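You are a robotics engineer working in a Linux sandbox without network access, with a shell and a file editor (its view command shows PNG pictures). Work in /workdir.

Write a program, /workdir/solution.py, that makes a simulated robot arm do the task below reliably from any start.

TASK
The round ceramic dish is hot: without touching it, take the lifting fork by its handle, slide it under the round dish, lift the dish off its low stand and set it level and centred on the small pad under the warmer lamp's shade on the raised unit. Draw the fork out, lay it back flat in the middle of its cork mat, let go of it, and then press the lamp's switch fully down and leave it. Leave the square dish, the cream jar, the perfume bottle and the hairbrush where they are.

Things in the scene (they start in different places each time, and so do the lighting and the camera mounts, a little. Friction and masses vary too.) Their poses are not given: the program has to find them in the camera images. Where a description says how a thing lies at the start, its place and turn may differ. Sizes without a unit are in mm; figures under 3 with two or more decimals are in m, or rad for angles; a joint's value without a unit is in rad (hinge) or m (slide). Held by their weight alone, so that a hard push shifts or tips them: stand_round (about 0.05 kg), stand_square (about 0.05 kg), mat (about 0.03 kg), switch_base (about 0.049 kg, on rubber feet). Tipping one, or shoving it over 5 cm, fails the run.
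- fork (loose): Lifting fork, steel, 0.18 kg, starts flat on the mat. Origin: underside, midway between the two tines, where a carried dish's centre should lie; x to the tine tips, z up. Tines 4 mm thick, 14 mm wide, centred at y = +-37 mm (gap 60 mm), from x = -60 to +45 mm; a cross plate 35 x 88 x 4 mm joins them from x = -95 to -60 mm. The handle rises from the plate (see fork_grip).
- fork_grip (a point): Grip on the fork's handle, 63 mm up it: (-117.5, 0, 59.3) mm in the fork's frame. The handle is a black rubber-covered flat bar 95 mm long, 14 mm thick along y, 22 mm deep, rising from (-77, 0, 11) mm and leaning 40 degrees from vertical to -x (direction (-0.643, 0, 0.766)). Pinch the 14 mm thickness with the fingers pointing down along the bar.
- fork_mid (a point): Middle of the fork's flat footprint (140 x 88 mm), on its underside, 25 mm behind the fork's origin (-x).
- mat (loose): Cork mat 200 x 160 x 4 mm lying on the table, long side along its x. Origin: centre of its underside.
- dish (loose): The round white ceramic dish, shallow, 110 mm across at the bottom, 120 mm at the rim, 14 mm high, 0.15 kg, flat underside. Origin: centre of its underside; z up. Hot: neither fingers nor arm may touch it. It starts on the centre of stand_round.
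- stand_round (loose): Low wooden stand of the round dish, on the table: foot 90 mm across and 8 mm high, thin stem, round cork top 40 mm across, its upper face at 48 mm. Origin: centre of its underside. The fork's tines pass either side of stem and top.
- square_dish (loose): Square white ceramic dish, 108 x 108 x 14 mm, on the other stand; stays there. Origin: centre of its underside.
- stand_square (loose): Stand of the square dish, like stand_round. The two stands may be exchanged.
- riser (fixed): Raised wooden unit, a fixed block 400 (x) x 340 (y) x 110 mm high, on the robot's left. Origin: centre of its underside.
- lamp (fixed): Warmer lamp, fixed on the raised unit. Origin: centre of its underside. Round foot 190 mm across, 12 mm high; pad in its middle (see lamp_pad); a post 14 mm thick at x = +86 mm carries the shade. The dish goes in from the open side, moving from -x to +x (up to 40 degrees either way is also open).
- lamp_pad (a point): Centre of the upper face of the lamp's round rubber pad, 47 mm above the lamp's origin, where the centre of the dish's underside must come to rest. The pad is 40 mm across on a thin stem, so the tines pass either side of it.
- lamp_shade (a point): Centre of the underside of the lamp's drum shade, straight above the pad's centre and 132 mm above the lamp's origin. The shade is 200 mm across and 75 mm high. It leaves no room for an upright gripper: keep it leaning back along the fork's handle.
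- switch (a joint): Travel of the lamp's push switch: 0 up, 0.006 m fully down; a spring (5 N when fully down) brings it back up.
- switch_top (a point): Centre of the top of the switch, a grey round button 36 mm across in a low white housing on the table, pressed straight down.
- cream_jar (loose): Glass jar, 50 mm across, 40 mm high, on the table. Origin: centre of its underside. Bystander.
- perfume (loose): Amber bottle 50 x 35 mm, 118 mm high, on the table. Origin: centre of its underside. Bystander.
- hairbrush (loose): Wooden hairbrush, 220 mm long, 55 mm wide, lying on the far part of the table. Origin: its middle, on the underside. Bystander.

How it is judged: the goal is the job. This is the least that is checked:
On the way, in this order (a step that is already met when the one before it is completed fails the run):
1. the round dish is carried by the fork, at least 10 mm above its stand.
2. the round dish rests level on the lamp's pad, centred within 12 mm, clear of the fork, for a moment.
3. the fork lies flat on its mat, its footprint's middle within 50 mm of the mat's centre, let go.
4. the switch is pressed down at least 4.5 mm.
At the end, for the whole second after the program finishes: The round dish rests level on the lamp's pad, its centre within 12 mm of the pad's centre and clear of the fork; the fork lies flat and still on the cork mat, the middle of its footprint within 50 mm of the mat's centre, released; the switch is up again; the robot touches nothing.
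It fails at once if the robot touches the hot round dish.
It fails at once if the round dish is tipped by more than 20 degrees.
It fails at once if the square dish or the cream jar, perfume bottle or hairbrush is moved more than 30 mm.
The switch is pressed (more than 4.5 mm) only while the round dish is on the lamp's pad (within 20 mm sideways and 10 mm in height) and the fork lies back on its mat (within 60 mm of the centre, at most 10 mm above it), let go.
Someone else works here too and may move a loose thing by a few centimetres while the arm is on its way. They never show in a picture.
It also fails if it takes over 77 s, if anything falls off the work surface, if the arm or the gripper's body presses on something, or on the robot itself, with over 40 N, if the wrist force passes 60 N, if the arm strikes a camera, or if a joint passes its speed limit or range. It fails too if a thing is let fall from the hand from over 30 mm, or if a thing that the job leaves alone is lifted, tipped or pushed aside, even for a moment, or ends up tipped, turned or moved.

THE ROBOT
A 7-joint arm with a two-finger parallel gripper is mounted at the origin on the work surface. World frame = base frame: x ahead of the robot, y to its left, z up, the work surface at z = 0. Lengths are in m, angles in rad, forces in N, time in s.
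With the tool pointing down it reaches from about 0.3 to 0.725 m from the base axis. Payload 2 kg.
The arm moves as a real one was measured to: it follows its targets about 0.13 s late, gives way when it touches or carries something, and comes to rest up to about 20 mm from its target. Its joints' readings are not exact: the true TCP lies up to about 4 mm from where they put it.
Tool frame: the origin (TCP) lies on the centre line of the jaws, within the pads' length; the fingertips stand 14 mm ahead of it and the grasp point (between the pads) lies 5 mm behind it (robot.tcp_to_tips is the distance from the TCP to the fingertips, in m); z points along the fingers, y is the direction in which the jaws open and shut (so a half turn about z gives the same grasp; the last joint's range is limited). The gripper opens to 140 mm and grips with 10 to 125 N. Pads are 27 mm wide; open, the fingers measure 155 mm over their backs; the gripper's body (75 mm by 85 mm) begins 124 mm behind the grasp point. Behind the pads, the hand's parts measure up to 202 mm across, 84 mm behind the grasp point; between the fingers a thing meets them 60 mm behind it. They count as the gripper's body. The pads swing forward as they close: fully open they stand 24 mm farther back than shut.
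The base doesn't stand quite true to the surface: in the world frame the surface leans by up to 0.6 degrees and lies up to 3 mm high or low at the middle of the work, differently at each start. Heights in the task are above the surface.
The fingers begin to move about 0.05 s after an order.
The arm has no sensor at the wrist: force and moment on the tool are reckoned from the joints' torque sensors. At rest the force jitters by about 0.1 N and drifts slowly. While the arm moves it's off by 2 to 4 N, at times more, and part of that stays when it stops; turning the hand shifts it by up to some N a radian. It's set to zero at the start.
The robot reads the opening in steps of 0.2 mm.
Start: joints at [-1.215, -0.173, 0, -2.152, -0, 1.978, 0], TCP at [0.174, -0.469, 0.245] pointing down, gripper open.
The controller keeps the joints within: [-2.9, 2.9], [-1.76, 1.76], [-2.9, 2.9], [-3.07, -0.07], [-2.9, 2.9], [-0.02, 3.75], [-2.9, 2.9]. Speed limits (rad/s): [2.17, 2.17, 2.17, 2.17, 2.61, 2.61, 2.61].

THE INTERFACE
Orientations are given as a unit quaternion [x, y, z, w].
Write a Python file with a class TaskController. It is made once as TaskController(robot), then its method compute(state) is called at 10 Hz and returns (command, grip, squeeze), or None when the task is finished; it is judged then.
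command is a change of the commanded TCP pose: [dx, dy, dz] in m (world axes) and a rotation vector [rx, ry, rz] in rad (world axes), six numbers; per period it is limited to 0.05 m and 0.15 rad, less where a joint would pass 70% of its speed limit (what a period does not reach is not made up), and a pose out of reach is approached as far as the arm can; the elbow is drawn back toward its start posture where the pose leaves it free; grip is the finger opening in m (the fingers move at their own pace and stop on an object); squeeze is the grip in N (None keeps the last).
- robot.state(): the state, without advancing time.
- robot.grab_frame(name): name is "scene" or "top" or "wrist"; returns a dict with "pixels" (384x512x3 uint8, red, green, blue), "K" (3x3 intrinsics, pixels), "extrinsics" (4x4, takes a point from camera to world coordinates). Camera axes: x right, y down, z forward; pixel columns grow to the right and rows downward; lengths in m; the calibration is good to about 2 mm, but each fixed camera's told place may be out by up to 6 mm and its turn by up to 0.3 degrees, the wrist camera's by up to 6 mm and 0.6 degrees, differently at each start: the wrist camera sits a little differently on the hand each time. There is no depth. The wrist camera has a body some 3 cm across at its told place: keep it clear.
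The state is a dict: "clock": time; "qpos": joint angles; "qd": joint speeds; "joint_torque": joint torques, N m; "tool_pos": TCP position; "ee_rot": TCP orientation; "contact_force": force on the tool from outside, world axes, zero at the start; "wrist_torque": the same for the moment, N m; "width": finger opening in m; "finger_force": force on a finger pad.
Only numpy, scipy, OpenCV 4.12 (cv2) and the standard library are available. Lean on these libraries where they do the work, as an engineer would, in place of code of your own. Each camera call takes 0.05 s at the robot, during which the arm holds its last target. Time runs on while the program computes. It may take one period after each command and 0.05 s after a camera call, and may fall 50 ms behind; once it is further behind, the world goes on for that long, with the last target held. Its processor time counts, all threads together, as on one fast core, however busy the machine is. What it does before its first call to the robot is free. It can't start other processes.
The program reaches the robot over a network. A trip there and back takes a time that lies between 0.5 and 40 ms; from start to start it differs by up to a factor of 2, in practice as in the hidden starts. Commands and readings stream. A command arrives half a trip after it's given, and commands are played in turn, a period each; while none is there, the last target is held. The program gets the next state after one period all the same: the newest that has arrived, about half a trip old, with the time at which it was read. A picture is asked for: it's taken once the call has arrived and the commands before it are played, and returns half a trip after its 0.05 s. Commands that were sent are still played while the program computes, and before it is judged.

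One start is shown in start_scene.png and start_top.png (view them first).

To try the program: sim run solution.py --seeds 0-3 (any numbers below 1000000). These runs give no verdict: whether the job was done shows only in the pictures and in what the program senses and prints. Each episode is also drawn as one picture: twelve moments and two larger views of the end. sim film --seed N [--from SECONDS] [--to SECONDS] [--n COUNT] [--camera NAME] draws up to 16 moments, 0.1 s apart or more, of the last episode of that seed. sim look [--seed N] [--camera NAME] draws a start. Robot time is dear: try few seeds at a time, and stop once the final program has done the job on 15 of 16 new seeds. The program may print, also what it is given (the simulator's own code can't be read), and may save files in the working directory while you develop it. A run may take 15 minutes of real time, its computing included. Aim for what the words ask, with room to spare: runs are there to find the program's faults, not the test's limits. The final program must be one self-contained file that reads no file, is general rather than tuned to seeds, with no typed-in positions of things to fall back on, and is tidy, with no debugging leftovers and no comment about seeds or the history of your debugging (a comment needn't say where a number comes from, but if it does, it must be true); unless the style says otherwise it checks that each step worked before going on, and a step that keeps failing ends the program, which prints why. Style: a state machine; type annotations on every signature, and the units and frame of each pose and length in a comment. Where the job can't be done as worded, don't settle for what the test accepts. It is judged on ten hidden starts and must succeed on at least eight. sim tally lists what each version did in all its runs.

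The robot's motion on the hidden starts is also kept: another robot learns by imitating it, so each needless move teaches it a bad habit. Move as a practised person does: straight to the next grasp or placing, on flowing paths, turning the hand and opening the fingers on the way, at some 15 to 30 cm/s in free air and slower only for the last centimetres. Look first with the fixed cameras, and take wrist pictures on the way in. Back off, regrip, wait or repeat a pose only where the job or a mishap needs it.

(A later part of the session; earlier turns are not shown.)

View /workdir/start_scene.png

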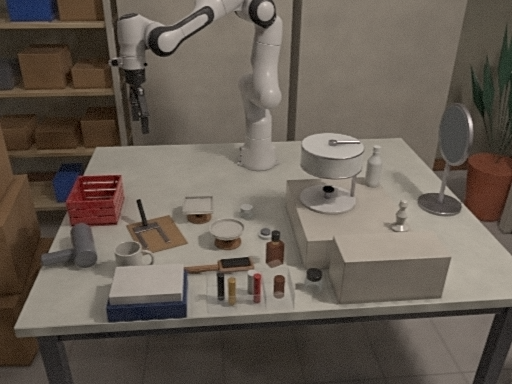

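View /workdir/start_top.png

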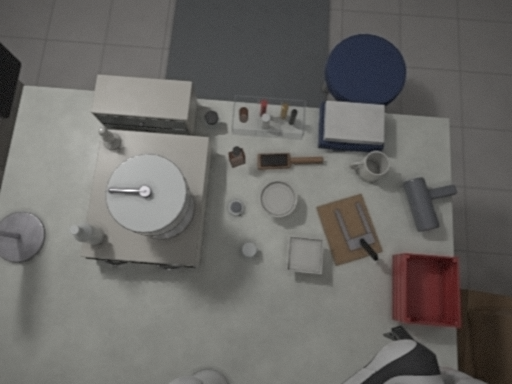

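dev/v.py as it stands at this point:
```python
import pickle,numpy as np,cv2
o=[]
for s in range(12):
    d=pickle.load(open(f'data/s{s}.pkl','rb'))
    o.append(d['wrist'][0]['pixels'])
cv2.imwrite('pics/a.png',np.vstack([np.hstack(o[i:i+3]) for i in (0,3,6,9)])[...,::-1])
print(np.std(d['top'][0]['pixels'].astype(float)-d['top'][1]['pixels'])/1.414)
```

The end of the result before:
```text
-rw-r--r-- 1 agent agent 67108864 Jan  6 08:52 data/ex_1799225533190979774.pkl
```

```bash
cd /workdir; cat > dev/salv.py <<'E'
import pickle,glob,numpy as np,cv2
u=pickle._Unpickler(open(glob.glob('data/ex_*')[0],'rb'))
try:u.load()
except Exception as e:print(repr(e))
ds=[v for v in u.memo.values() if isinstance(v,dict)]
log=[d for d in ds if 'off' in d];pics=[d for d in ds if 'pixels' in d and 'k' in d]
print(len(log),len(pics),pics[-1]['tag'])
pickle.dump((log,pics),open('data/e1.pkl','wb'))
np.set_printoptions(precision=1,suppress=True,linewidth=200,sign=' ',floatmode='fixed')
from scipy.spatial.transform import Rotation as R
for i,l in enumerate(log):
  if i%2==0 or l['tag'] in('press','dn2'):
    ref=log[max(i-2,0)]['ref'];ref2=log[max(i-3,0)]['ref']
    v=(l['ref']-log[max(i-1,0)]['ref'])[:3,3]*1e3
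    print(i,'%.2f'%l['clock'],l['tag'],'v',v,'e',((ref+ref2)/2-l['T'])[:3,3]*1e3,np.degrees(R.from_matrix(ref[:3,:3]@l['T'][:3,:3].T).as_rotvec()),'off',l['off'][:3]*1e3,'F',l['contact_force'],'w%.1f z%.1f'%(l['width']*1e3,l['T'][2,3]*1e3))
w=[p for p in pics if p['name']=='wrist'];print(len(w))
w=w[::max(1,len(w)//24)][:28];o=[]
for p in w:
    im=p['pixels'].copy();cv2.putText(im,'%s %d'%(p['tag'],p['k']),(5,20),0,.7,(255,255,0),2);o.append(im)
o+=[o[0]*0]*(-len(o)%4)
cv2.imwrite('pics/a.png',np.vstack([np.hstack(o[i:i+4]) for i in range(0,len(o),4)])[...,::-1])
E
python3 dev/salv.py > /tmp/o.txt; head -c 29000 /tmp/o.txt
```

View /workdir/pics/a.png

```text
EOFError()
390 112 dn2
0 0.00 pre v [ 0.0  0.0  0.0] e [ 2.8  0.2 -1.6] [ 0.6 -0.1 -0.9] off [ 0.0  0.0  0.0] F [ 0.0  0.0  0.0] w140.0 z244.7
2 0.82 pre v [ 8.4  0.6 -4.8] e [ 2.8  0.1 -1.1] [ 0.5 -0.2 -0.8] off [ 0.0  0.0  0.0] F [-0.2  0.3  0.0] w111.4 z244.1
4 1.10 pre v [11.2  0.7 -6.5] e [ 4.8 -2.9  3.8] [ 1.4 -0.6 -1.6] off [ 0.0  0.0  0.0] F [-0.6 -0.3  0.4] w60.0 z233.6
6 1.30 pre v [11.2  0.7 -6.5] e [ 9.1 -5.3  1.1] [ 2.6 -0.7 -3.2] off [ 0.0  0.0  0.0] F [-1.3  0.3  1.3] w60.0 z224.2
8 1.58 pre v [11.2  0.7 -6.5] e [ 3.6 -3.1  7.0] [ 1.6 -0.5 -2.0] off [ 0.0  0.0  0.0] F [-1.3 -1.0 -0.9] w60.0 z205.3
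10 1.78 pre v [11.2  0.7 -6.5] e [ 7.5 -3.5  4.2] [ 2.4 -0.6 -3.2] off [ 0.0  0.0  0.0] F [-3.3 -1.5 -1.2] w60.0 z195.3
12 2.06 pre v [11.2  0.7 -6.5] e [ 3.1 -3.4  7.5] [ 1.7 -0.5 -2.0] off [ 0.0  0.0  0.0] F [-3.9 -1.9 -2.1] w60.0 z179.0
14 2.26 pre v [11.2  0.7 -6.5] e [ 5.7 -3.8  4.4] [ 2.5 -0.7 -3.2] off [ 0.0  0.0  0.0] F [-4.0 -0.8 -2.4] w60.0 z169.3
16 2.54 pre v [11.2  0.7 -6.5] e [ 1.6 -5.3  9.0] [ 1.5 -0.8 -2.1] off [ 0.0  0.0  0.0] F [-6.3 -1.3 -3.7] w60.0 z151.7
18 2.74 pre v [ 8.4  0.6 -4.8] e [ 5.8 -7.3  3.5] [ 2.0 -1.0 -3.5] off [ 0.0  0.0  0.0] F [-6.9 -1.3 -4.2] w60.0 z144.3
20 3.02 pre v [ 2.8  0.2 -1.6] e [ 4.0 -8.8  6.7] [ 0.9 -0.9 -2.5] off [ 0.0  0.0  0.0] F [-7.5 -1.0 -4.1] w60.0 z129.0
22 3.22 pre v [ 0.0  0.0  0.0] e [ 7.0 -7.9  5.5] [ 0.8 -0.9 -2.5] off [ 0.0  0.0  0.0] F [-7.2 -0.5 -4.4] w60.0 z123.7
24 3.50 pre v [ 0.0  0.0  0.0] e [ 6.2 -7.5  4.8] [ 0.3 -0.9 -1.7] off [ 0.0  0.0  0.0] F [-7.7 -0.2 -4.5] w60.0 z123.7
26 3.70 pre v [ 0.0  0.0  0.0] e [ 5.6 -7.3  4.2] [ 0.3 -0.8 -1.5] off [ 0.0  0.0  0.0] F [-7.6 -0.2 -5.0] w60.0 z124.3
28 3.98 pre v [ 0.0  0.0  0.0] e [ 4.6 -7.1  3.3] [ 0.2 -0.6 -1.4] off [ 0.0  0.0  0.0] F [-7.8  0.3 -5.0] w60.0 z125.2
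30 4.17 pre v [ 0.0  0.0  0.0] e [ 4.0 -6.9  2.8] [ 0.2 -0.4 -1.3] off [ 1.0 -1.7  0.7] F [-7.8  0.4 -5.3] w60.0 z125.7
32 4.67 pre v [ 0.0  0.0  0.0] e [ 3.2 -6.0  2.1] [ 0.2 -0.3 -1.0] off [ 2.7 -4.9  1.7] F [-8.3  0.4 -5.5] w60.0 z126.4
34 4.88 pre v [ 0.0  0.0  0.0] e [ 2.8 -4.3  1.4] [ 0.2 -0.4 -0.6] off [ 4.1 -7.3  2.6] F [-7.8  0.4 -4.8] w60.0 z127.0
36 5.16 pre v [ 0.0  0.0  0.0] e [ 1.7 -1.3  0.2] [ 0.1 -0.2 -0.2] off [ 5.2 -8.4  2.8] F [-7.8  0.2 -4.3] w60.0 z128.3
38 5.36 pre v [ 0.0  0.0  0.0] e [ 0.9 -0.3  0.2] [ 0.1 -0.2 -0.0] off [ 5.8 -8.7  2.9] F [-7.8  0.5 -4.2] w60.0 z128.2
40 5.63 in v [ 1.2  1.1 -1.9] e [-0.3  0.3  0.2] [-0.0  0.0  0.0] off [ 5.8 -8.6  3.0] F [-8.0  0.2 -4.0] w60.0 z128.2
42 6.06 in v [ 3.6  3.2 -5.7] e [-0.7  1.0 -0.5] [-0.0  0.1  0.1] off [ 5.5 -8.2  2.9] F [-8.3 -0.1 -3.7] w60.0 z128.0
44 6.33 in v [ 4.8  4.3 -7.7] e [-3.0  3.6 -0.5] [ 0.0  0.2 -0.1] off [ 4.5 -6.7  2.3] F [-9.1 -0.0 -4.1] w60.0 z120.3
46 6.53 in v [ 4.8  4.3 -7.7] e [-0.3  6.7 -2.7] [-0.1  0.0  0.0] off [ 4.0 -3.6  1.1] F [-7.4 -0.9 -4.3] w60.0 z108.2
48 6.82 in v [ 4.8  4.3 -7.7] e [-1.9  0.3  3.5] [-0.6 -0.2  0.4] off [ 3.6 -2.0  1.4] F [-7.0  0.0 -4.6] w60.0 z86.7
50 7.02 in v [ 2.4  2.2 -3.8] e [ 0.6  1.6 -1.5] [-0.6 -0.3  0.7] off [ 3.7 -1.4  1.2] F [-6.3 -0.9 -4.0] w60.0 z76.3
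52 7.29 in v [ 0.0  0.0  0.0] e [-0.9 -1.9  0.7] [-0.5 -0.5  0.5] off [ 3.7 -1.6  0.8] F [-7.8 -1.1 -4.5] w60.0 z62.6
54 7.49 in v [ 0.0  0.0  0.0] e [ 0.4 -1.0 -0.2] [-0.3 -0.3  0.3] off [ 3.8 -2.2  0.7] F [-8.6 -1.2 -4.2] w60.0 z59.7
56 7.77 in v [ 0.0  0.0  0.0] e [ 0.3 -0.3 -0.1] [ 0.0 -0.2  0.1] off [ 3.9 -2.4  0.7] F [-8.0 -1.1 -3.8] w60.0 z59.6
58 7.97 in v [ 0.0  0.0  0.0] e [ 0.2 -0.2 -0.1] [ 0.1 -0.1 -0.0] off [ 4.1 -2.5  0.6] F [-7.8 -1.3 -3.9] w60.0 z59.6
60 8.38 in v [ 0.0  0.0  0.0] e [ 0.2 -0.2 -0.1] [ 0.1 -0.1 -0.0] off [ 4.1 -2.5  0.6] F [-7.8 -1.2 -3.6] w55.9 z59.6
62 8.58 in v [ 0.0  0.0  0.0] e [-0.4  0.5 -0.3] [ 0.2  0.0  0.1] off [ 4.1 -2.5  0.6] F [-8.4 -1.1 -0.8] w11.8 z59.8
64 8.78 in v [ 0.0  0.0  0.0] e [-0.5  0.5 -0.4] [ 0.2  0.0  0.1] off [ 4.1 -2.5  0.6] F [-9.2 -1.0 -1.1] w11.8 z59.9
66 8.98 in v [ 0.0  0.0  0.0] e [-0.5  0.5 -0.4] [ 0.2  0.0  0.1] off [ 4.1 -2.5  0.6] F [-9.2 -1.0 -1.1] w11.8 z59.9
68 9.18 in v [ 0.0  0.0  0.0] e [-0.5  0.5 -0.4] [ 0.2  0.0  0.1] off [ 4.1 -2.5  0.6] F [-9.1 -1.1 -1.0] w11.8 z59.9
70 9.38 in v [ 0.0  0.0  0.0] e [-0.5  0.5 -0.4] [ 0.2  0.0  0.1] off [ 4.1 -2.5  0.6] F [-9.3 -1.1 -1.0] w11.8 z59.9
72 9.87 lift v [ 0.0  0.0  7.1] e [-0.5  0.5 -0.4] [ 0.2  0.0  0.1] off [ 3.8 -2.2  0.5] F [-9.3 -1.2 -1.0] w11.8 z59.9
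74 10.07 lift v [  0.0   0.0  14.3] e [-0.8  0.4  6.4] [ 0.2  0.1  0.1] off [ 3.5 -2.0  2.4] F [-8.3 -0.8 -5.3] w11.8 z60.3
76 10.34 lift v [  0.0   0.0  14.3] e [-3.3  3.2 11.9] [ 0.9  0.6 -0.3] off [ 2.2 -1.0  8.7] F [-7.2 -1.2 -7.3] w11.8 z76.1
78 10.54 lift v [  0.0   0.0  10.7] e [-4.9  3.0 11.7] [ 0.6  1.0 -0.2] off [-0.0  0.6 15.1] F [-7.5 -0.1 -8.2] w11.8 z105.0
80 10.82 lift v [ 0.0  0.0  3.6] e [-5.9  1.9 -9.0] [ 0.3  1.3  0.3] off [-2.9  1.7 14.6] F [-6.5 -0.8 -5.8] w11.8 z152.4
82 11.02 lift v [ 0.0  0.0  0.0] e [-4.7 -0.9 -6.9] [ 0.1  1.1  0.4] off [-5.4  1.7 10.8] F [-6.4 -0.2 -6.6] w11.8 z164.6
84 11.29 lift v [ 0.0  0.0  0.0] e [-1.2 -1.9 -4.0] [-0.0  0.4  0.2] off [-6.6  0.8  8.5] F [-6.5 -1.3 -7.0] w11.8 z163.5
86 11.49 lift v [ 0.0  0.0  0.0] e [ 0.8 -1.6 -3.1] [ 0.0  0.1  0.1] off [-6.4 -0.1  6.9] F [-6.1 -1.2 -6.8] w11.8 z162.6
88 11.77 todish v [-3.8  3.2 -0.3] e [ 2.0 -1.1 -2.5] [ 0.1  0.0  0.1] off [-5.6 -0.7  5.5] F [-6.2 -1.2 -7.1] w11.8 z162.0
90 12.18 todish v [-11.4   9.6  -0.8] e [ 1.1 -0.3 -1.7] [-0.1 -0.1  0.3] off [-4.7 -1.1  4.7] F [-5.9 -1.8 -7.0] w11.8 z161.1
92 12.46 todish v [-15.1  12.8  -1.0] e [-2.9  4.0  4.7] [-1.0 -0.7  0.8] off [-6.0  0.6  5.6] F [-6.7 -1.9 -5.6] w11.8 z153.7
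94 12.66 todish v [-15.1  12.8  -1.0] e [-10.6  11.4   7.2] [-1.2 -0.5  0.9] off [-10.7   5.6   9.1] F [-6.8 -0.8 -6.1] w11.8 z149.3
96 12.93 down v [-11.4   9.6  -4.3] e [ 3.8  2.2  1.1] [-0.6 -0.3  0.4] off [-12.1   9.0  10.8] F [-6.5 -0.9 -6.9] w11.8 z153.4
98 13.13 down v [ -3.8   3.2 -10.7] e [-0.0  2.7 -3.5] [ 0.0 -0.3  0.6] off [-11.8  10.6   9.5] F [-6.7 -1.8 -5.4] w11.8 z154.4
100 13.41 down v [  0.0   0.0 -14.0] e [  5.9 -10.6  -2.6] [-0.3 -0.2 -0.1] off [-10.1   7.5   7.4] F [-6.4 -1.3 -6.0] w11.8 z138.5
102 13.61 down v [ 0.0  0.0 -7.0] e [ 10.2 -10.3 -10.2] [ 0.6 -0.5 -0.1] off [-5.7  2.2  3.2] F [-6.5 -0.8 -5.9] w11.8 z119.7
104 13.88 down v [ 0.0  0.0  0.0] e [12.4 -8.7  1.1] [ 0.6 -1.1 -0.5] off [ 0.3 -2.2  0.8] F [-6.5 -0.5 -7.9] w11.8 z87.4
106 14.08 down v [ 0.0  0.0  0.0] e [10.4 -8.1  4.7] [ 0.2 -1.2 -0.7] off [ 5.9 -6.5  2.8] F [-6.8 -0.3 -7.0] w11.8 z76.8
108 14.36 down v [ 0.0  0.0  0.0] e [ 2.6  0.1  2.9] [ 0.4 -0.5 -0.4] off [ 8.4 -7.7  4.7] F [-7.2 -0.9 -6.9] w11.8 z78.6
110 14.56 down v [ 0.0  0.0  0.0] e [-0.1  2.7  1.2] [ 0.5 -0.2 -0.1] off [ 8.6 -6.6  5.5] F [-7.2 -0.5 -7.2] w11.8 z80.3
112 15.05 ins v [ 2.5  2.9  0.0] e [-1.2  2.8  0.9] [ 0.5 -0.1  0.1] off [ 8.1 -5.2  6.0] F [-7.5 -0.3 -7.3] w11.8 z80.6
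114 15.25 ins v [ 4.9  5.9  0.0] e [-1.3  4.7  0.4] [ 0.4  0.1  0.1] off [ 7.5 -3.2  6.3] F [-7.4 -1.0 -7.7] w11.8 z81.1
116 15.53 ins v [ 4.9  5.9  0.0] e [-4.3  3.8  0.2] [-0.2  0.6 -0.5] off [ 6.0 -0.6  6.3] F [-6.6 -1.8 -7.2] w11.8 z81.3
118 15.72 ins v [ 4.9  5.9  0.0] e [-2.0  4.1  1.9] [-1.0  0.9 -0.8] off [ 4.8  1.5  7.0] F [-7.6 -1.8 -7.2] w11.8 z79.6
120 16.01 ins v [ 4.9  5.9  0.0] e [-4.3 -1.4  4.5] [-0.9  0.8 -1.1] off [ 3.2  2.1  9.0] F [-7.8 -1.8 -6.8] w11.8 z77.0
122 16.21 ins v [ 4.9  5.9  0.0] e [-1.2  1.4  2.3] [-0.5  0.5 -0.6] off [  2.3   2.5  10.5] F [-7.7 -2.4 -6.4] w11.8 z79.2
124 16.48 ins v [ 4.9  5.9  0.0] e [-2.1 -2.6 -1.0] [ 0.0  0.0 -0.2] off [  1.7   2.3  10.5] F [-7.0 -1.9 -6.8] w11.8 z82.5
126 16.68 ins v [ 4.9  5.9  0.0] e [ 1.0 -0.0 -1.6] [ 0.2 -0.0  0.0] off [ 1.9  2.0  9.7] F [-7.8 -1.7 -5.8] w11.8 z83.1
128 16.97 ins v [ 3.7  4.4  0.0] e [-1.0 -3.1  0.1] [ 0.1 -0.1  0.0] off [ 2.0  1.4  9.4] F [-7.4 -1.6 -6.6] w11.8 z81.4
130 17.17 ins v [ 1.2  1.5  0.0] e [ 1.3  0.5  0.5] [ 0.0 -0.1  0.1] off [ 2.5  1.3  9.6] F [-7.3 -0.9 -5.9] w11.8 z81.0
132 17.44 ins v [ 0.0  0.0  0.0] e [-0.2 -1.0  0.7] [ 0.1 -0.2 -0.1] off [  2.7   1.2  10.0] F [-6.5 -1.1 -6.8] w11.8 z80.8
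134 17.64 ins v [ 0.0  0.0  0.0] e [-0.3 -1.0  0.5] [ 0.1 -0.2 -0.1] off [  2.6   0.7  10.3] F [-6.6 -1.1 -6.7] w11.8 z81.0
136 17.93 ins v [ 0.0  0.0  0.0] e [ 0.2  0.2  0.6] [ 0.1 -0.2  0.1] off [  2.6   0.6  10.5] F [-6.7 -0.6 -6.4] w11.8 z80.9
138 18.12 up v [ 0.0  0.0  1.0] e [ 0.4  0.5  0.6] [ 0.1 -0.2  0.1] off [  2.8   0.8  10.8] F [-6.7 -0.6 -6.4] w11.8 z80.9
140 18.62 up v [ 0.0  0.0  3.0] e [ 0.2  0.7  0.8] [ 0.2 -0.2  0.2] off [  2.9   1.1  11.2] F [-6.8 -0.8 -6.5] w11.8 z81.2
142 18.82 up v [ 0.0  0.0  4.0] e [-0.3  2.0  2.9] [ 0.4 -0.0  0.2] off [  2.9   1.9  12.4] F [-6.4 -1.0 -6.8] w11.8 z83.1
144 19.10 up v [ 0.0  0.0  4.0] e [-2.6  3.1  1.0] [ 0.6  0.3  0.6] off [  2.0   3.4  13.6] F [-6.3 -2.2 -7.0] w11.8 z92.5
146 19.30 up v [ 0.0  0.0  4.0] e [-3.8  1.6  0.7] [ 0.3  0.5  0.7] off [  0.2   4.5  14.0] F [-6.1 -1.8 -9.0] w11.8 z100.8
148 19.58 up v [ 0.0  0.0  3.0] e [-3.8  0.5  0.1] [ 0.1  0.6  0.8] off [-1.9  5.0 14.4] F [-5.9 -2.5 -9.0] w11.8 z109.4
150 19.78 up v [ 0.0  0.0  1.0] e [-1.2 -1.0  2.9] [-0.0  0.3  0.5] off [-2.8  4.7 15.6] F [-6.8 -2.5 -9.1] w11.8 z114.1
152 20.06 up v [ 0.0  0.0  0.0] e [ 1.2 -1.9  0.7] [ 0.0  0.1  0.2] off [-2.5  3.8 16.5] F [-7.0 -2.3 -9.1] w11.8 z120.3
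154 20.26 up v [ 0.0  0.0  0.0] e [ 1.7 -2.0  0.3] [ 0.1  0.0  0.1] off [-1.7  2.8 16.7] F [-6.8 -2.3 -9.5] w11.8 z121.2
156 20.54 up v [ 0.0  0.0  0.0] e [ 1.5 -1.6 -0.4] [ 0.1 -0.0  0.0] off [-0.9  1.9 16.7] F [-6.5 -2.3 -9.3] w11.8 z121.9
158 20.74 up2 v [ 0.0  0.0  3.6] e [ 1.0 -1.0 -1.1] [ 0.2  0.0  0.0] off [-0.3  1.3 16.2] F [-6.8 -2.7 -8.8] w11.8 z122.6
160 21.24 up2 v [  0.0   0.0  10.7] e [ 0.4 -0.5 -1.6] [ 0.0 -0.0 -0.0] off [-0.0  1.0 15.4] F [-6.3 -2.7 -9.4] w11.8 z124.9
162 21.44 up2 v [  0.0   0.0  14.3] e [-0.4  0.3  4.7] [-0.4 -0.2 -0.2] off [-0.1  1.1 16.9] F [ -6.7  -2.1 -10.1] w11.8 z132.8
164 21.72 up2 v [  0.0   0.0  14.3] e [-3.0  2.9 -3.1] [-0.4 -0.0 -0.1] off [-1.2  2.0 17.9] F [-6.8 -1.4 -8.7] w11.8 z167.4
166 21.92 tolamp v [ 5.6  7.5  7.3] e [-2.2  1.6  0.5] [-0.2  0.0 -0.1] off [-2.4  3.1 17.8] F [-7.6 -1.6 -8.5] w11.8 z192.4
168 22.20 tolamp v [ 11.2  15.0   0.3] e [-2.4 -2.7 -6.8] [ 0.1  0.3  0.4] off [-3.3  2.7 16.2] F [-6.9 -2.5 -8.2] w11.8 z221.3
170 22.40 tolamp v [ 11.2  15.0   0.2] e [ 4.3  1.0 -4.8] [ 0.1  0.5  2.3] off [-2.1  2.8 13.7] F [-7.2 -2.6 -8.1] w11.8 z226.8
172 22.68 tolamp v [ 11.2  15.0   0.3] e [  0.0 -11.8  -5.6] [ 0.5  0.3  1.1] off [-0.4 -0.0 10.9] F [-5.1 -0.6 -8.1] w11.8 z228.1
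174 22.88 tolamp v [ 11.2  15.0   0.2] e [ 5.7 -3.1 -3.2] [ 0.4 -0.1  2.5] off [ 1.8 -2.7  9.0] F [-4.7 -1.6 -7.5] w11.8 z226.2
176 23.15 tolamp v [ 11.2  15.0   0.3] e [-2.8 -6.0 -0.1] [ 0.1 -0.4  1.3] off [ 2.6 -4.2  8.4] F [-3.3 -1.8 -8.4] w11.8 z223.6
178 23.35 tolamp v [ 5.6  7.5  0.1] e [ 2.1  3.4  1.4] [-0.0 -0.7  2.5] off [ 3.1 -3.4  9.1] F [-3.4 -2.9 -8.3] w11.8 z222.6
180 23.62 tolamp v [ 0.0  0.0  0.0] e [-4.2 -2.6  1.0] [-0.1 -0.4  0.6] off [ 2.7 -3.0  9.6] F [-1.4 -1.1 -8.5] w11.8 z223.3
182 23.82 tolamp v [ 0.0  0.0  0.0] e [-3.3  0.9  1.5] [-0.2 -0.4  0.0] off [ 1.0 -2.9 10.3] F [-1.1 -2.1 -8.7] w11.8 z223.0
184 24.10 tolamp v [ 0.0  0.0  0.0] e [-3.1  1.6  1.3] [-0.2 -0.2 -0.2] off [-0.6 -2.2 11.0] F [-1.9 -2.3 -8.9] w11.8 z223.2
186 24.30 tolamp v [ 0.0  0.0  0.0] e [-2.7  2.3  1.3] [-0.2 -0.1 -0.3] off [-2.0 -1.2 11.7] F [-1.9 -1.9 -8.6] w11.8 z223.2
188 24.79 inlamp v [ 0.4  5.0  0.0] e [-2.6  2.1  1.5] [-0.2 -0.2 -0.3] off [-3.3  0.0 12.4] F [-2.0 -1.8 -8.7] w11.8 z223.0
190 24.99 inlamp v [  0.9  10.0   0.0] e [-2.4  3.7  1.5] [-0.2 -0.2 -0.7] off [-4.6  1.6 13.1] F [-1.7 -2.5 -9.0] w11.8 z223.0
192 25.27 inlamp v [  0.9  10.0   0.0] e [ 1.7  0.5  0.9] [ 0.0 -0.3 -2.3] off [-4.6  2.9 13.6] F [-1.5 -1.3 -7.8] w11.8 z223.6
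194 25.47 inlamp v [  0.9  10.0   0.0] e [ 3.7  5.9  1.1] [ 0.5 -0.4 -2.1] off [-2.8  5.4 14.2] F [-1.8 -2.1 -8.3] w11.8 z223.4
196 25.74 inlamp v [  0.9  10.0   0.0] e [ 2.3 -2.4  0.4] [ 0.5 -0.2 -1.0] off [-1.4  6.2 14.4] F [-1.1 -1.8 -8.2] w11.8 z224.1
198 25.94 inlamp v [  0.9  10.0   0.0] e [ 2.2  1.4  0.1] [ 0.3 -0.1 -0.3] off [-0.2  6.5 14.5] F [-1.7 -2.0 -8.6] w11.8 z224.4
200 26.22 inlamp v [  0.9  10.0   0.0] e [ 0.9 -3.7  0.9] [ 0.2 -0.0  0.0] off [  0.4   6.1  14.8] F [-2.3 -1.3 -9.2] w11.8 z223.6
202 26.42 inlamp v [  0.9  10.0   0.0] e [ 0.6  1.5  0.9] [ 0.1 -0.0  0.2] off [  0.8   6.3  15.2] F [-2.2 -3.2 -8.9] w11.8 z223.6
204 26.69 inlamp v [  0.9  10.0   0.0] e [-0.5 -3.7  0.7] [ 0.1 -0.0  0.0] off [  0.7   6.0  15.6] F [-2.0 -2.2 -7.9] w11.8 z223.8
206 26.89 inlamp v [  0.9  10.0   0.0] e [-0.3  1.4  0.4] [ 0.1  0.0  0.1] off [  0.6   6.2  15.9] F [-1.9 -2.7 -8.6] w11.8 z224.1
208 27.17 inlamp v [  0.9  10.0   0.0] e [-0.5 -3.8  0.4] [ 0.1  0.0 -0.0] off [  0.3   5.8  16.1] F [-2.2 -3.1 -8.6] w11.8 z224.1
210 27.37 inlamp v [ 0.4  5.0  0.0] e [-0.0  1.5  0.3] [ 0.1  0.0  0.0] off [  0.3   5.9  16.3] F [-2.3 -2.5 -9.1] w11.8 z224.2
212 27.64 inlamp v [ 0.0  0.0  0.0] e [ 0.6 -2.4  0.1] [ 0.2  0.0 -0.1] off [  0.5   5.9  16.3] F [-2.2 -1.7 -8.7] w11.8 z224.4
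214 27.84 inlamp v [ 0.0  0.0  0.0] e [ 0.9 -1.1  0.3] [ 0.2  0.0 -0.1] off [  0.9   5.3  16.5] F [-2.2 -1.8 -8.1] w11.8 z224.2
216 28.12 inlamp v [ 0.0  0.0  0.0] e [ 0.3  0.8  0.2] [ 0.2  0.0  0.1] off [  1.2   5.3  16.6] F [-1.9 -1.8 -8.1] w11.8 z224.3
218 28.32 inlamp v [ 0.0  0.0  0.0] e [ 0.0  1.4  0.1] [ 0.2  0.0  0.2] off [  1.3   6.0  16.6] F [-1.5 -1.9 -8.3] w11.8 z224.4
220 28.80 set v [ 0.0  0.0 -1.5] e [ 0.3  0.3 -0.2] [ 0.1  0.1  0.1] off [  1.4   6.3  16.6] F [-1.7 -2.2 -8.6] w11.8 z224.7
222 29.00 set v [ 0.0  0.0 -3.0] e [ 0.7  0.3 -1.3] [ 0.1 -0.0  0.2] off [  1.6   6.5  16.2] F [-1.3 -1.8 -8.4] w11.8 z224.3
224 29.27 set v [ 0.0  0.0 -3.0] e [ 2.5 -0.1 -1.9] [ 0.1 -0.3  0.4] off [  2.6   6.5  15.1] F [-1.3 -1.4 -8.4] w11.8 z220.4
226 29.48 set v [ 0.0  0.0 -3.0] e [ 3.5 -0.1 -4.4] [ 0.1 -0.4  0.7] off [  4.2   6.4  13.2] F [-1.8 -1.4 -8.1] w11.8 z216.9
228 29.75 set v [ 0.0  0.0 -3.0] e [ 3.2 -0.2 -2.3] [ 0.1 -0.4  0.7] off [  6.0   6.3  11.4] F [-2.2 -2.1 -8.2] w11.8 z208.8
230 29.95 set v [ 0.0  0.0 -1.5] e [ 1.6 -1.2 -4.3] [-0.3 -0.2  0.5] off [ 7.0  5.9  9.6] F [-2.1 -2.1 -6.7] w11.8 z204.8
232 30.23 set v [ 0.0  0.0  0.0] e [ 0.5 -0.8 -2.5] [-0.3  0.0  0.2] off [ 7.4  5.3  7.8] F [-2.3 -1.5 -6.8] w11.8 z198.5
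234 30.43 set v [ 0.0  0.0  0.0] e [ 0.3 -0.7 -1.2] [-0.3  0.0  0.1] off [ 7.5  5.0  7.0] F [-1.9 -1.1 -6.7] w11.8 z195.7
236 30.70 set v [ 0.0  0.0  0.0] e [ 0.0 -0.7 -0.5] [-0.2  0.1  0.1] off [ 7.6  4.7  6.7] F [-2.0 -0.6 -6.7] w11.8 z195.0
238 30.90 set v [ 0.0  0.0  0.0] e [-0.1 -0.7 -0.5] [-0.2  0.1  0.1] off [ 7.6  4.3  6.4] F [-2.0 -0.8 -6.7] w11.8 z195.0
240 31.39 out v [-0.5 -5.6  0.0] e [-0.1 -0.6 -0.5] [-0.2  0.1  0.1] off [ 7.5  4.0  6.2] F [-2.0 -0.6 -6.7] w11.8 z195.0
242 31.59 out v [ -1.0 -11.3   0.0] e [-2.1 -1.9 -0.5] [-0.2  0.3  0.3] off [ 6.8  3.2  5.9] F [-3.1 -0.5 -6.6] w11.8 z195.0
244 31.87 out v [ -1.0 -11.3   0.0] e [-7.4  0.4 -0.4] [-0.3  0.9  1.0] off [ 3.8  2.6  5.7] F [-3.4 -1.2 -6.6] w11.8 z194.9
246 32.07 out v [ -1.0 -11.3   0.0] e [-6.0 -6.4  0.4] [-0.5  0.7  0.8] off [ 0.5 -0.1  5.7] F [-2.0 -0.9 -6.6] w11.8 z194.1
248 32.35 out v [ -1.0 -11.3   0.0] e [-0.1  3.4  2.5] [-0.4  0.2  0.6] off [-0.4 -0.8  6.8] F [-3.0 -1.7 -6.4] w11.8 z192.0
250 32.55 out v [ -1.0 -11.3   0.0] e [ 1.3 -2.6  1.1] [-0.1  0.1  0.2] off [ 0.1 -1.4  7.6] F [-3.0 -1.5 -6.6] w11.8 z193.4
252 32.83 out v [ -1.0 -11.3   0.0] e [ 1.6  2.7 -2.3] [-0.0  0.2  0.2] off [ 0.9 -1.7  7.0] F [-2.4 -1.2 -7.0] w11.8 z196.8
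254 33.02 out v [-0.7 -8.5  0.0] e [ 0.8 -2.8 -1.8] [ 0.1  0.2  0.0] off [ 1.4 -2.5  5.9] F [-2.6 -1.5 -6.4] w11.8 z196.3
256 33.31 out v [-0.2 -2.8  0.0] e [-0.4  3.0 -0.0] [-0.0  0.1  0.1] off [ 1.4 -2.7  5.6] F [-2.3 -2.4 -6.2] w11.8 z194.5
258 33.73 back v [ -2.8 -12.0  -0.1] e [-1.9  0.9  0.7] [-0.1 -0.0  0.0] off [ 0.7 -2.3  5.9] F [-2.9 -1.5 -6.7] w11.8 z193.8
260 34.01 back v [ -5.6 -24.0  -0.3] e [-3.5  2.5  1.2] [ 0.0 -0.1 -0.5] off [-0.8 -2.1  6.5] F [-1.6 -1.8 -7.0] w11.8 z193.2
262 34.21 back v [ -5.6 -24.0  -0.3] e [-8.1 -2.6  1.6] [ 0.2 -0.3 -1.9] off [-4.3 -3.0  7.2] F [-2.2 -0.4 -5.9] w11.8 z192.3
264 34.48 back v [ -5.6 -24.0  -0.3] e [-2.9 17.6  2.6] [-0.1 -0.1 -0.6] off [-7.2  1.1  8.3] F [-3.6 -3.6 -6.5] w11.8 z190.7
266 34.68 back v [ -5.6 -24.0  -0.3] e [-3.6  4.4  3.4] [-0.1 -0.2 -1.5] off [-8.9  4.9 10.0] F [-4.1 -1.2 -6.9] w11.8 z189.4
268 34.97 back v [ -5.6 -24.0  -0.3] e [ 4.2  9.8  2.9] [-0.0 -0.1 -0.4] off [-8.7  7.4 11.5] F [-5.0 -2.5 -6.1] w11.8 z189.4
270 35.17 back v [ -5.6 -24.0  -0.3] e [ 4.7 -8.2  1.2] [ 0.1  0.0 -1.7] off [-6.5  5.2 12.4] F [-4.9 -0.2 -5.9] w11.8 z190.5
272 35.44 back v [ -5.6 -24.0  -0.3] e [11.7  0.6 -6.5] [ 0.8  0.4 -0.7] off [-2.1  2.4 10.4] F [-6.8 -2.0 -6.0] w11.8 z197.7
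274 35.64 back v [ -5.6 -24.0  -0.3] e [ 9.4 -9.5 -5.1] [ 1.3  0.1 -2.5] off [ 2.9 -1.5  7.4] F [-5.5 -0.4 -6.0] w11.8 z195.7
276 35.92 dn v [ -2.8 -12.0  -7.3] e [ 8.9  6.4  2.6] [ 1.0 -0.4 -1.6] off [ 7.1 -2.4  7.4] F [-7.2 -1.9 -5.6] w11.8 z187.4
278 36.12 dn v [  0.0   0.0 -14.4] e [ 3.4 -1.5  3.3] [ 0.4 -0.5 -1.6] off [ 9.4 -2.6  9.3] F [-7.4 -1.9 -6.6] w11.8 z179.2
280 36.40 dn v [  0.0   0.0 -14.4] e [ 1.3 -3.4  5.0] [-1.2 -0.8 -0.5] off [10.3 -4.2 10.7] F [-7.7 -1.0 -6.5] w11.8 z155.7
282 36.60 dn v [  0.0   0.0 -14.4] e [-3.3 -0.5 -4.2] [-1.3 -1.0  0.2] off [ 9.3 -5.0  9.6] F [-6.4 -1.3 -6.4] w11.8 z136.2
283 36.70 dn2 v [  0.0   0.0 -11.3] e [-5.2  1.4 -6.2] [-1.0 -0.8  0.3] off [ 8.0 -4.6  8.1] F [-6.9 -1.3 -5.2] w11.8 z123.8
284 36.88 dn2 v [ 0.0  0.0 -8.1] e [-4.1  1.9  3.8] [-0.8 -0.6  0.2] off [ 7.0 -4.2  9.1] F [-8.5 -1.6 -6.8] w11.8 z99.4
285 36.98 dn2 v [ 0.0  0.0 -5.0] e [-3.0  2.1  0.6] [-0.6 -0.5  0.2] off [ 6.2 -3.6  9.2] F [-7.6 -1.2 -6.2] w11.8 z89.8
286 37.08 dn2 v [ 0.0  0.0 -1.9] e [-2.0  2.1 -1.0] [-0.4 -0.3  0.1] off [ 5.7 -3.1  9.0] F [-7.6 -1.3 -5.8] w11.8 z81.7
287 37.18 dn2 v [ 0.0  0.0 -1.9] e [-1.2  1.7 -1.3] [-0.3 -0.2  0.0] off [ 5.4 -2.7  8.6] F [-7.2 -0.9 -7.1] w11.8 z75.5
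288 37.36 dn2 v [ 0.0  0.0 -1.9] e [-0.6  0.7  0.0] [-0.2  0.1  0.1] off [ 5.2 -2.5  8.6] F [-7.2 -0.7 -6.8] w11.8 z70.7
289 37.46 dn2 v [ 0.0  0.0 -1.9] e [-1.1  0.9 -1.3] [-0.2  0.3  0.1] off [ 5.0 -2.3  8.3] F [-6.8 -0.9 -6.8] w11.8 z70.0
290 37.56 dn2 v [ 0.0  0.0 -1.9] e [-1.9  1.0 -2.5] [-0.1  0.4  0.2] off [ 4.5 -2.0  7.7] F [-7.1 -0.7 -6.8] w11.8 z69.4
291 37.66 dn2 v [ 0.0  0.0 -1.9] e [-2.6  0.7 -3.4] [-0.1  0.6  0.3] off [ 3.9 -1.9  6.8] F [-7.2 -0.9 -7.0] w11.8 z68.4
292 37.84 dn2 v [ 0.0  0.0 -1.9] e [-3.2 -0.1 -3.0] [-0.1  0.7  0.5] off [ 3.1 -1.9  6.1] F [-7.3 -0.5 -6.9] w11.8 z66.0
293 37.94 dn2 v [ 0.0  0.0 -1.9] e [-3.3 -0.1 -3.5] [-0.1  0.8  0.5] off [ 2.2 -1.9  5.2] F [-7.4 -0.1 -6.6] w11.8 z64.7
294 38.04 dn2 v [ 0.0  0.0 -1.4] e [-3.8 -0.1 -3.7] [-0.1  0.9  0.6] off [ 2.2 -1.9  5.2] F [-7.4 -0.1 -6.8] w11.8 z63.0
295 38.14 dn2 v [ 0.0  0.0 -1.0] e [-4.3 -0.0 -3.6] [-0.2  0.9  0.7] off [ 2.2 -1.9  5.2] F [-7.3 -0.3 -6.6] w11.8 z60.9
296 38.32 dn2 v [ 0.0  0.0 -0.5] e [-5.0 -0.0 -4.1] [-0.3  1.2  0.8] off [ 2.2 -1.9  5.2] F [-6.8 -0.5 -6.7] w11.8 z59.8
297 38.42 dn2 v [ 0.0  0.0  0.0] e [-5.3  0.1 -5.2] [-0.4  1.2  0.9] off [ 2.2 -1.9  5.2] F [-6.8 -1.0 -5.8] w11.8 z59.7
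298 38.52 dn2 v [ 0.0  0.0  0.0] e [-5.6 -0.0 -5.9] [-0.4  1.3  0.9] off [ 2.2 -1.9  5.2] F [-6.8 -0.8 -5.6] w11.8 z59.7
299 38.62 dn2 v [ 0.0  0.0  0.0] e [-5.7 -0.1 -6.2] [-0.4  1.4  0.8] off [ 2.2 -1.9  5.2] F [-6.8 -0.6 -5.8] w11.8 z59.7
300 38.80 dn2 v [ 0.0  0.0  0.0] e [-5.8 -0.1 -6.2] [-0.3  1.5  0.7] off [ 2.2 -1.9  5.2] F [-6.6 -0.6 -5.6] w11.8 z59.7
301 38.90 dn2 v [ 0.0  0.0  0.0] e [-5.8 -0.2 -6.2] [-0.3  1.6  0.7] off [ 2.2 -1.9  5.2] F [-6.8 -0.6 -5.6] w11.8 z59.7
302 39.00 dn2 v [ 0.0  0.0  0.0] e [-5.9 -0.2 -6.3] [-0.3  1.6  0.6] off [ 2.2 -1.9  5.2] F [-6.6 -0.6 -5.5] w11.8 z59.8
303 39.32 dn2 v [ 0.0  0.0  0.0] e [-5.8 -0.0 -6.2] [-0.2  1.7  0.6] off [ 2.2 -1.9  5.2] F [-6.6 -0.4 -4.7] w15.7 z59.7
304 39.49 dn2 v [ 0.0  0.0  0.0] e [-6.9 -0.4 -6.8] [-0.3  1.8  0.5] off [ 2.2 -1.9  5.2] F [-7.2 -0.5 -5.0] w49.8 z60.3
305 39.59 dn2 v [ 0.0  0.0  0.0] e [-7.2 -0.5 -7.1] [-0.3  1.9  0.5] off [ 2.2 -1.9  5.2] F [-6.9 -0.3 -4.7] w50.0 z60.6
306 39.69 dn2 v [ 0.0  0.0  0.0] e [-7.4 -0.4 -7.3] [-0.2  2.0  0.5] off [ 2.2 -1.9  5.2] F [-6.9 -0.5 -4.9] w50.0 z60.8
307 39.79 dn2 v [ 0.0  0.0  0.0] e [-7.4 -0.2 -7.5] [-0.2  2.0  0.4] off [ 2.2 -1.9  5.2] F [-6.9 -0.2 -5.1] w50.0 z61.0
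308 39.97 off v [-1.5 -1.4  2.7] e [-7.3  0.0 -7.9] [-0.1  2.1  0.4] off [ 0.4 -1.9  3.2] F [-7.3 -0.3 -5.0] w50.0 z61.4
310 40.38 off v [-4.6 -4.1  8.0] e [-5.8 -0.4 -5.8] [ 0.0  1.9  0.0] off [-2.8 -1.9 -0.2] F [-7.1  0.4 -4.4] w50.0 z60.6
312 40.66 off v [-6.1 -5.5 10.7] e [-0.5  2.6  6.0] [ 0.7  0.8  0.0] off [-4.0 -1.6  1.2] F [-6.2  0.0 -4.9] w50.0 z59.6
314 40.86 off v [-6.1 -5.5 10.7] e [-3.0  0.6 12.3] [ 0.5  0.3 -0.0] off [-5.2 -1.1  7.0] F [-6.2  0.4 -6.0] w50.0 z73.3
316 41.13 tosw v [-0.8  9.5  5.9] e [ 0.4  4.8 -3.9] [ 0.4  0.3  0.2] off [-6.0  0.3  8.5] F [-7.1 -1.4 -4.3] w46.0 z110.9
318 41.33 tosw v [  4.6  24.5   1.0] e [-1.1  8.4 -2.1] [-0.4  0.8  0.3] off [-6.3  3.5  7.2] F [-8.0 -2.3 -4.2] w0.5 z125.7
320 41.61 tosw v [  4.6  24.5   1.0] e [-8.0 -1.2 -5.3] [-2.0  0.9 -0.5] off [-8.9  5.9  5.2] F [-7.3 -1.6 -4.3] w0.0 z135.8
322 41.81 tosw v [  4.6  24.5   1.0] e [-8.8  5.2 -3.4] [-2.5  1.1 -0.4] off [-13.2   8.1   3.1] F [-7.4 -3.2 -3.6] w0.0 z135.9
324 42.08 tosw v [  4.6  24.5   1.0] e [ -8.8 -16.8  -2.2] [-1.2 -0.2 -0.5] off [-17.6   4.8   2.1] F [-6.0 -0.4 -2.8] w0.0 z136.8
326 42.28 tosw v [  4.6  24.5   1.0] e [ 2.0 -5.3 -0.7] [-1.3  0.2  0.1] off [-17.8   0.8   1.5] F [-7.4 -1.9 -2.4] w0.0 z137.3
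328 42.56 tosw v [  4.6  24.5   1.0] e [  2.9 -15.6   0.7] [-0.4 -0.4  0.0] off [-15.9  -3.7   1.8] F [-6.7 -0.2 -3.2] w0.0 z138.0
330 42.76 tosw v [  4.6  24.5   1.0] e [ 7.6 -1.0  1.5] [-0.8  0.1  0.4] off [-12.5  -5.7   2.4] F [-7.9 -2.7 -2.6] w0.0 z139.2
332 43.03 tosw v [  4.6  24.5   1.0] e [  2.7 -12.4   0.5] [-0.1 -0.2 -0.0] off [-10.0  -8.3   3.0] F [-6.3 -0.2 -1.1] w0.0 z142.4
334 43.23 tosw v [  4.6  24.5   1.0] e [ 8.7  3.3  2.8] [-0.3  0.3  0.3] off [-6.5 -8.4  3.9] F [-7.6 -1.3 -1.1] w0.0 z142.0
336 43.51 sw v [ 3.5 18.4 -3.0] e [ 6.0 -4.8  0.1] [ 1.3  1.2  0.1] off [-2.5 -7.7  5.0] F [-4.7  0.3 -0.5] w0.0 z146.8
338 43.71 sw v [  1.2   6.1 -11.0] e [ 9.7 11.3 -4.9] [ 1.6  2.0  0.3] off [ 2.1 -3.6  3.2] F [-5.4 -0.9 -0.1] w0.0 z151.9
340 43.98 sw v [  0.0   0.0 -15.0] e [ 7.0  3.1 -3.2] [ 1.0  0.5 -0.1] off [ 5.9  0.1  0.4] F [-6.0  0.5  1.7] w0.0 z136.2
342 44.18 sw v [  0.0   0.0 -11.2] e [ 2.3  3.5 -6.9] [ 0.2 -0.5 -0.1] off [ 7.8  1.8 -2.6] F [-5.4  0.2  1.1] w0.0 z111.9
344 44.46 sw v [ 0.0  0.0 -3.8] e [-3.9 -0.5  4.1] [-1.2 -1.1  0.1] off [ 6.6  2.5 -3.4] F [-5.5  0.0 -0.1] w0.0 z72.8
346 44.66 sw v [ 0.0  0.0  0.0] e [-4.7 -3.5  3.7] [-1.4 -1.2  0.1] off [ 4.2  1.1 -1.6] F [-4.7 -0.7 -2.0] w0.0 z58.2
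348 44.93 sw v [ 0.0  0.0  0.0] e [-3.9 -6.6  5.6] [-1.1 -0.8 -0.1] off [ 2.2 -1.7  0.8] F [-5.0 -1.1 -0.9] w0.0 z54.4
350 45.13 press v [ 0.0  0.0 -0.5] e [-4.1 -5.9  6.3] [-0.8 -0.6 -0.1] off [ 0.2 -4.9  3.9] F [-5.2 -1.2 -1.0] w0.0 z53.7
351 45.45 press v [ 0.0  0.0 -1.0] e [-2.8 -2.9  4.1] [-0.4 -0.3 -0.1] off [-0.5 -5.6  4.9] F [-4.5 -0.3 -0.6] w0.0 z55.9
352 45.55 press v [ 0.0  0.0 -1.5] e [-2.4 -2.0  3.3] [-0.2 -0.2 -0.0] off [-1.1 -6.1  5.8] F [-4.7 -0.2 -0.6] w0.0 z56.5
353 45.65 press v [ 0.0  0.0 -2.0] e [-1.9 -0.8  2.3] [-0.1 -0.2 -0.0] off [-1.6 -6.3  6.3] F [-5.1 -0.4 -0.8] w0.0 z56.7
354 45.75 press v [ 0.0  0.0 -2.0] e [-1.2  0.3  1.2] [ 0.0 -0.1  0.0] off [-1.9 -6.2  6.6] F [-5.0 -1.0 -0.6] w0.0 z56.6
355 45.85 press v [ 0.0  0.0 -2.0] e [-0.5  0.8  0.2] [ 0.1  0.0  0.0] off [-2.0 -6.0  6.7] F [-5.2 -0.9 -0.3] w0.0 z55.8
356 45.95 press v [ 0.0  0.0 -2.0] e [ 0.1  1.1 -0.6] [ 0.2  0.1  0.0] off [-2.0 -5.7  6.5] F [-5.5 -0.6 -0.0] w0.0 z54.6
357 46.05 press v [ 0.0  0.0 -2.0] e [ 0.8  1.4 -1.5] [ 0.3  0.1  0.0] off [-1.8 -5.4  6.1] F [-6.0 -0.4 -0.3] w0.0 z53.5
358 46.15 press v [ 0.0  0.0 -2.0] e [ 1.4  1.7 -2.4] [ 0.4  0.2  0.0] off [-1.4 -5.0  5.5] F [-6.0 -0.3 -0.5] w0.0 z52.4
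359 46.25 press v [ 0.0  0.0 -2.0] e [ 1.9  2.1 -3.4] [ 0.4  0.3  0.0] off [-1.0 -4.4  4.7] F [-6.3 -0.8 -0.3] w0.0 z51.4
360 46.35 press v [ 0.0  0.0 -2.0] e [ 2.3  2.4 -4.5] [ 0.5  0.3  0.0] off [-0.4 -3.8  3.5] F [-6.0 -0.8  0.2] w0.0 z50.5
361 46.45 press v [ 0.0  0.0 -2.0] e [ 2.7  2.7 -5.7] [ 0.5  0.4  0.0] off [ 0.3 -3.2  2.1] F [-6.2 -0.6  0.4] w0.0 z49.7
362 46.55 press v [ 0.0  0.0 -2.0] e [ 2.9  2.8 -6.5] [ 0.5  0.5  0.0] off [ 1.0 -2.5  0.5] F [-5.9 -1.0  0.3] w0.0 z48.5
363 46.65 press v [ 0.0  0.0 -2.0] e [ 2.9  2.5 -6.5] [ 0.5  0.5  0.0] off [ 1.7 -1.9 -1.1] F [-6.1 -1.2  0.3] w0.0 z46.5
364 46.75 press v [ 0.0  0.0 -2.0] e [ 2.8  2.0 -5.4] [ 0.4  0.4  0.0] off [ 2.4 -1.4 -2.5] F [-5.5 -0.6  0.7] w0.0 z43.4
365 46.85 press v [ 0.0  0.0 -2.0] e [ 2.9  1.6 -3.3] [ 0.3  0.3  0.0] off [ 3.2 -1.0 -3.3] F [-5.4 -0.5  0.5] w0.0 z39.3
366 46.95 press v [ 0.0  0.0 -2.0] e [ 3.2  1.2 -1.0] [ 0.2  0.2  0.0] off [ 4.0 -0.7 -3.6] F [-5.5 -0.3  0.3] w0.0 z35.0
367 47.05 press v [ 0.0  0.0 -2.0] e [ 3.3  1.2  0.2] [ 0.1  0.1  0.0] off [ 4.8 -0.4 -3.5] F [-6.1 -0.6  3.2] w0.0 z31.8
368 47.15 press v [ 0.0  0.0 -2.0] e [ 3.3  1.2 -0.4] [ 0.1  0.1  0.0] off [ 5.6 -0.1 -3.6] F [-6.6 -0.4  4.3] w0.0 z30.4
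369 47.25 press v [ 0.0  0.0 -2.0] e [ 3.3  1.2 -1.9] [ 0.1  0.1  0.0] off [ 6.4  0.2 -4.1] F [-7.1 -0.4  4.5] w0.0 z29.9
370 47.35 press v [ 0.0  0.0 -2.0] e [ 3.2  1.2 -3.3] [ 0.2  0.0  0.0] off [ 7.2  0.5 -5.0] F [-7.5 -0.8  5.0] w0.0 z29.3
371 47.45 press v [ 0.0  0.0 -2.0] e [ 2.8  1.1 -4.9] [ 0.2  0.1  0.0] off [ 7.9  0.8 -6.2] F [-8.1 -0.7  6.6] w0.0 z28.9
372 47.55 press v [ 0.0  0.0 -2.0] e [ 2.2  1.1 -6.8] [ 0.2  0.1  0.0] off [ 8.5  1.0 -7.9] F [-9.2 -0.9  9.4] w0.0 z28.8
373 47.65 press v [ 0.0  0.0 -2.0] e [ 1.8  1.0 -8.7] [ 0.3  0.1  0.0] off [  8.9   1.3 -10.0] F [-10.1  -1.0  12.1] w0.0 z28.7
374 47.75 press v [ 0.0  0.0 -1.5] e [  1.5   1.0 -10.6] [ 0.3  0.1  0.0] off [  8.9   1.3 -10.0] F [-10.8  -1.0  15.2] w0.0 z28.6
375 47.85 press v [ 0.0  0.0 -1.0] e [  1.3   1.0 -12.5] [ 0.3  0.1  0.0] off [  8.9   1.3 -10.0] F [-11.7  -0.9  17.7] w0.0 z28.5
376 47.95 press v [ 0.0  0.0 -0.5] e [  1.1   1.0 -14.3] [ 0.3  0.1  0.0] off [  8.9   1.3 -10.0] F [-12.0  -0.7  18.9] w0.0 z28.5
377 48.05 press v [ 0.0  0.0  0.0] e [  1.1   1.0 -15.5] [ 0.4  0.1  0.0] off [  8.9   1.3 -10.0] F [-12.4  -0.8  20.1] w0.0 z28.5
378 48.15 press v [ 0.0  0.0  0.0] e [  1.1   1.0 -16.2] [ 0.4  0.1  0.0] off [  8.9   1.3 -10.0] F [-12.7  -0.8  20.9] w0.0 z28.5
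379 48.25 press v [ 0.0  0.0  0.0] e [  1.1   1.0 -16.4] [ 0.4  0.1 -0.0] off [  8.9   1.3 -10.0] F [-13.2  -0.7  21.7] w0.0 z28.4
380 48.35 end v [ 0.0  0.0  3.4] e [  1.1   1.0 -16.4] [ 0.5  0.1 -0.0] off [  8.9   1.3 -10.0] F [-13.4  -0.7  22.3] w0.0 z28.4
382 48.77 end v [  0.0   0.0  10.3] e [  0.6   1.0 -14.8] [ 0.5  0.2 -0.1] off [  8.9   1.3 -10.0] F [-11.6  -0.4  16.1] w0.0 z28.6
384 48.97 end v [  0.0   0.0  13.8] e [-0.8  1.1 -1.7] [ 0.5  0.3 -0.0] off [  8.9   1.3 -10.0] F [-7.7 -0.8  5.1] w0.0 z29.2
386 49.17 end v [  0.0   0.0  13.8] e [-7.0  1.1 17.2] [ 0.6  0.4 -0.0] off [  8.9   1.3 -10.0] F [-5.3 -0.6  0.2] w0.0 z36.2
388 49.37 end v [  0.0   0.0  13.8] e [-12.3   2.5  25.0] [ 1.0  0.3  0.1] off [  8.9   1.3 -10.0] F [-5.2 -1.0 -1.5] w0.0 z56.0
86
```

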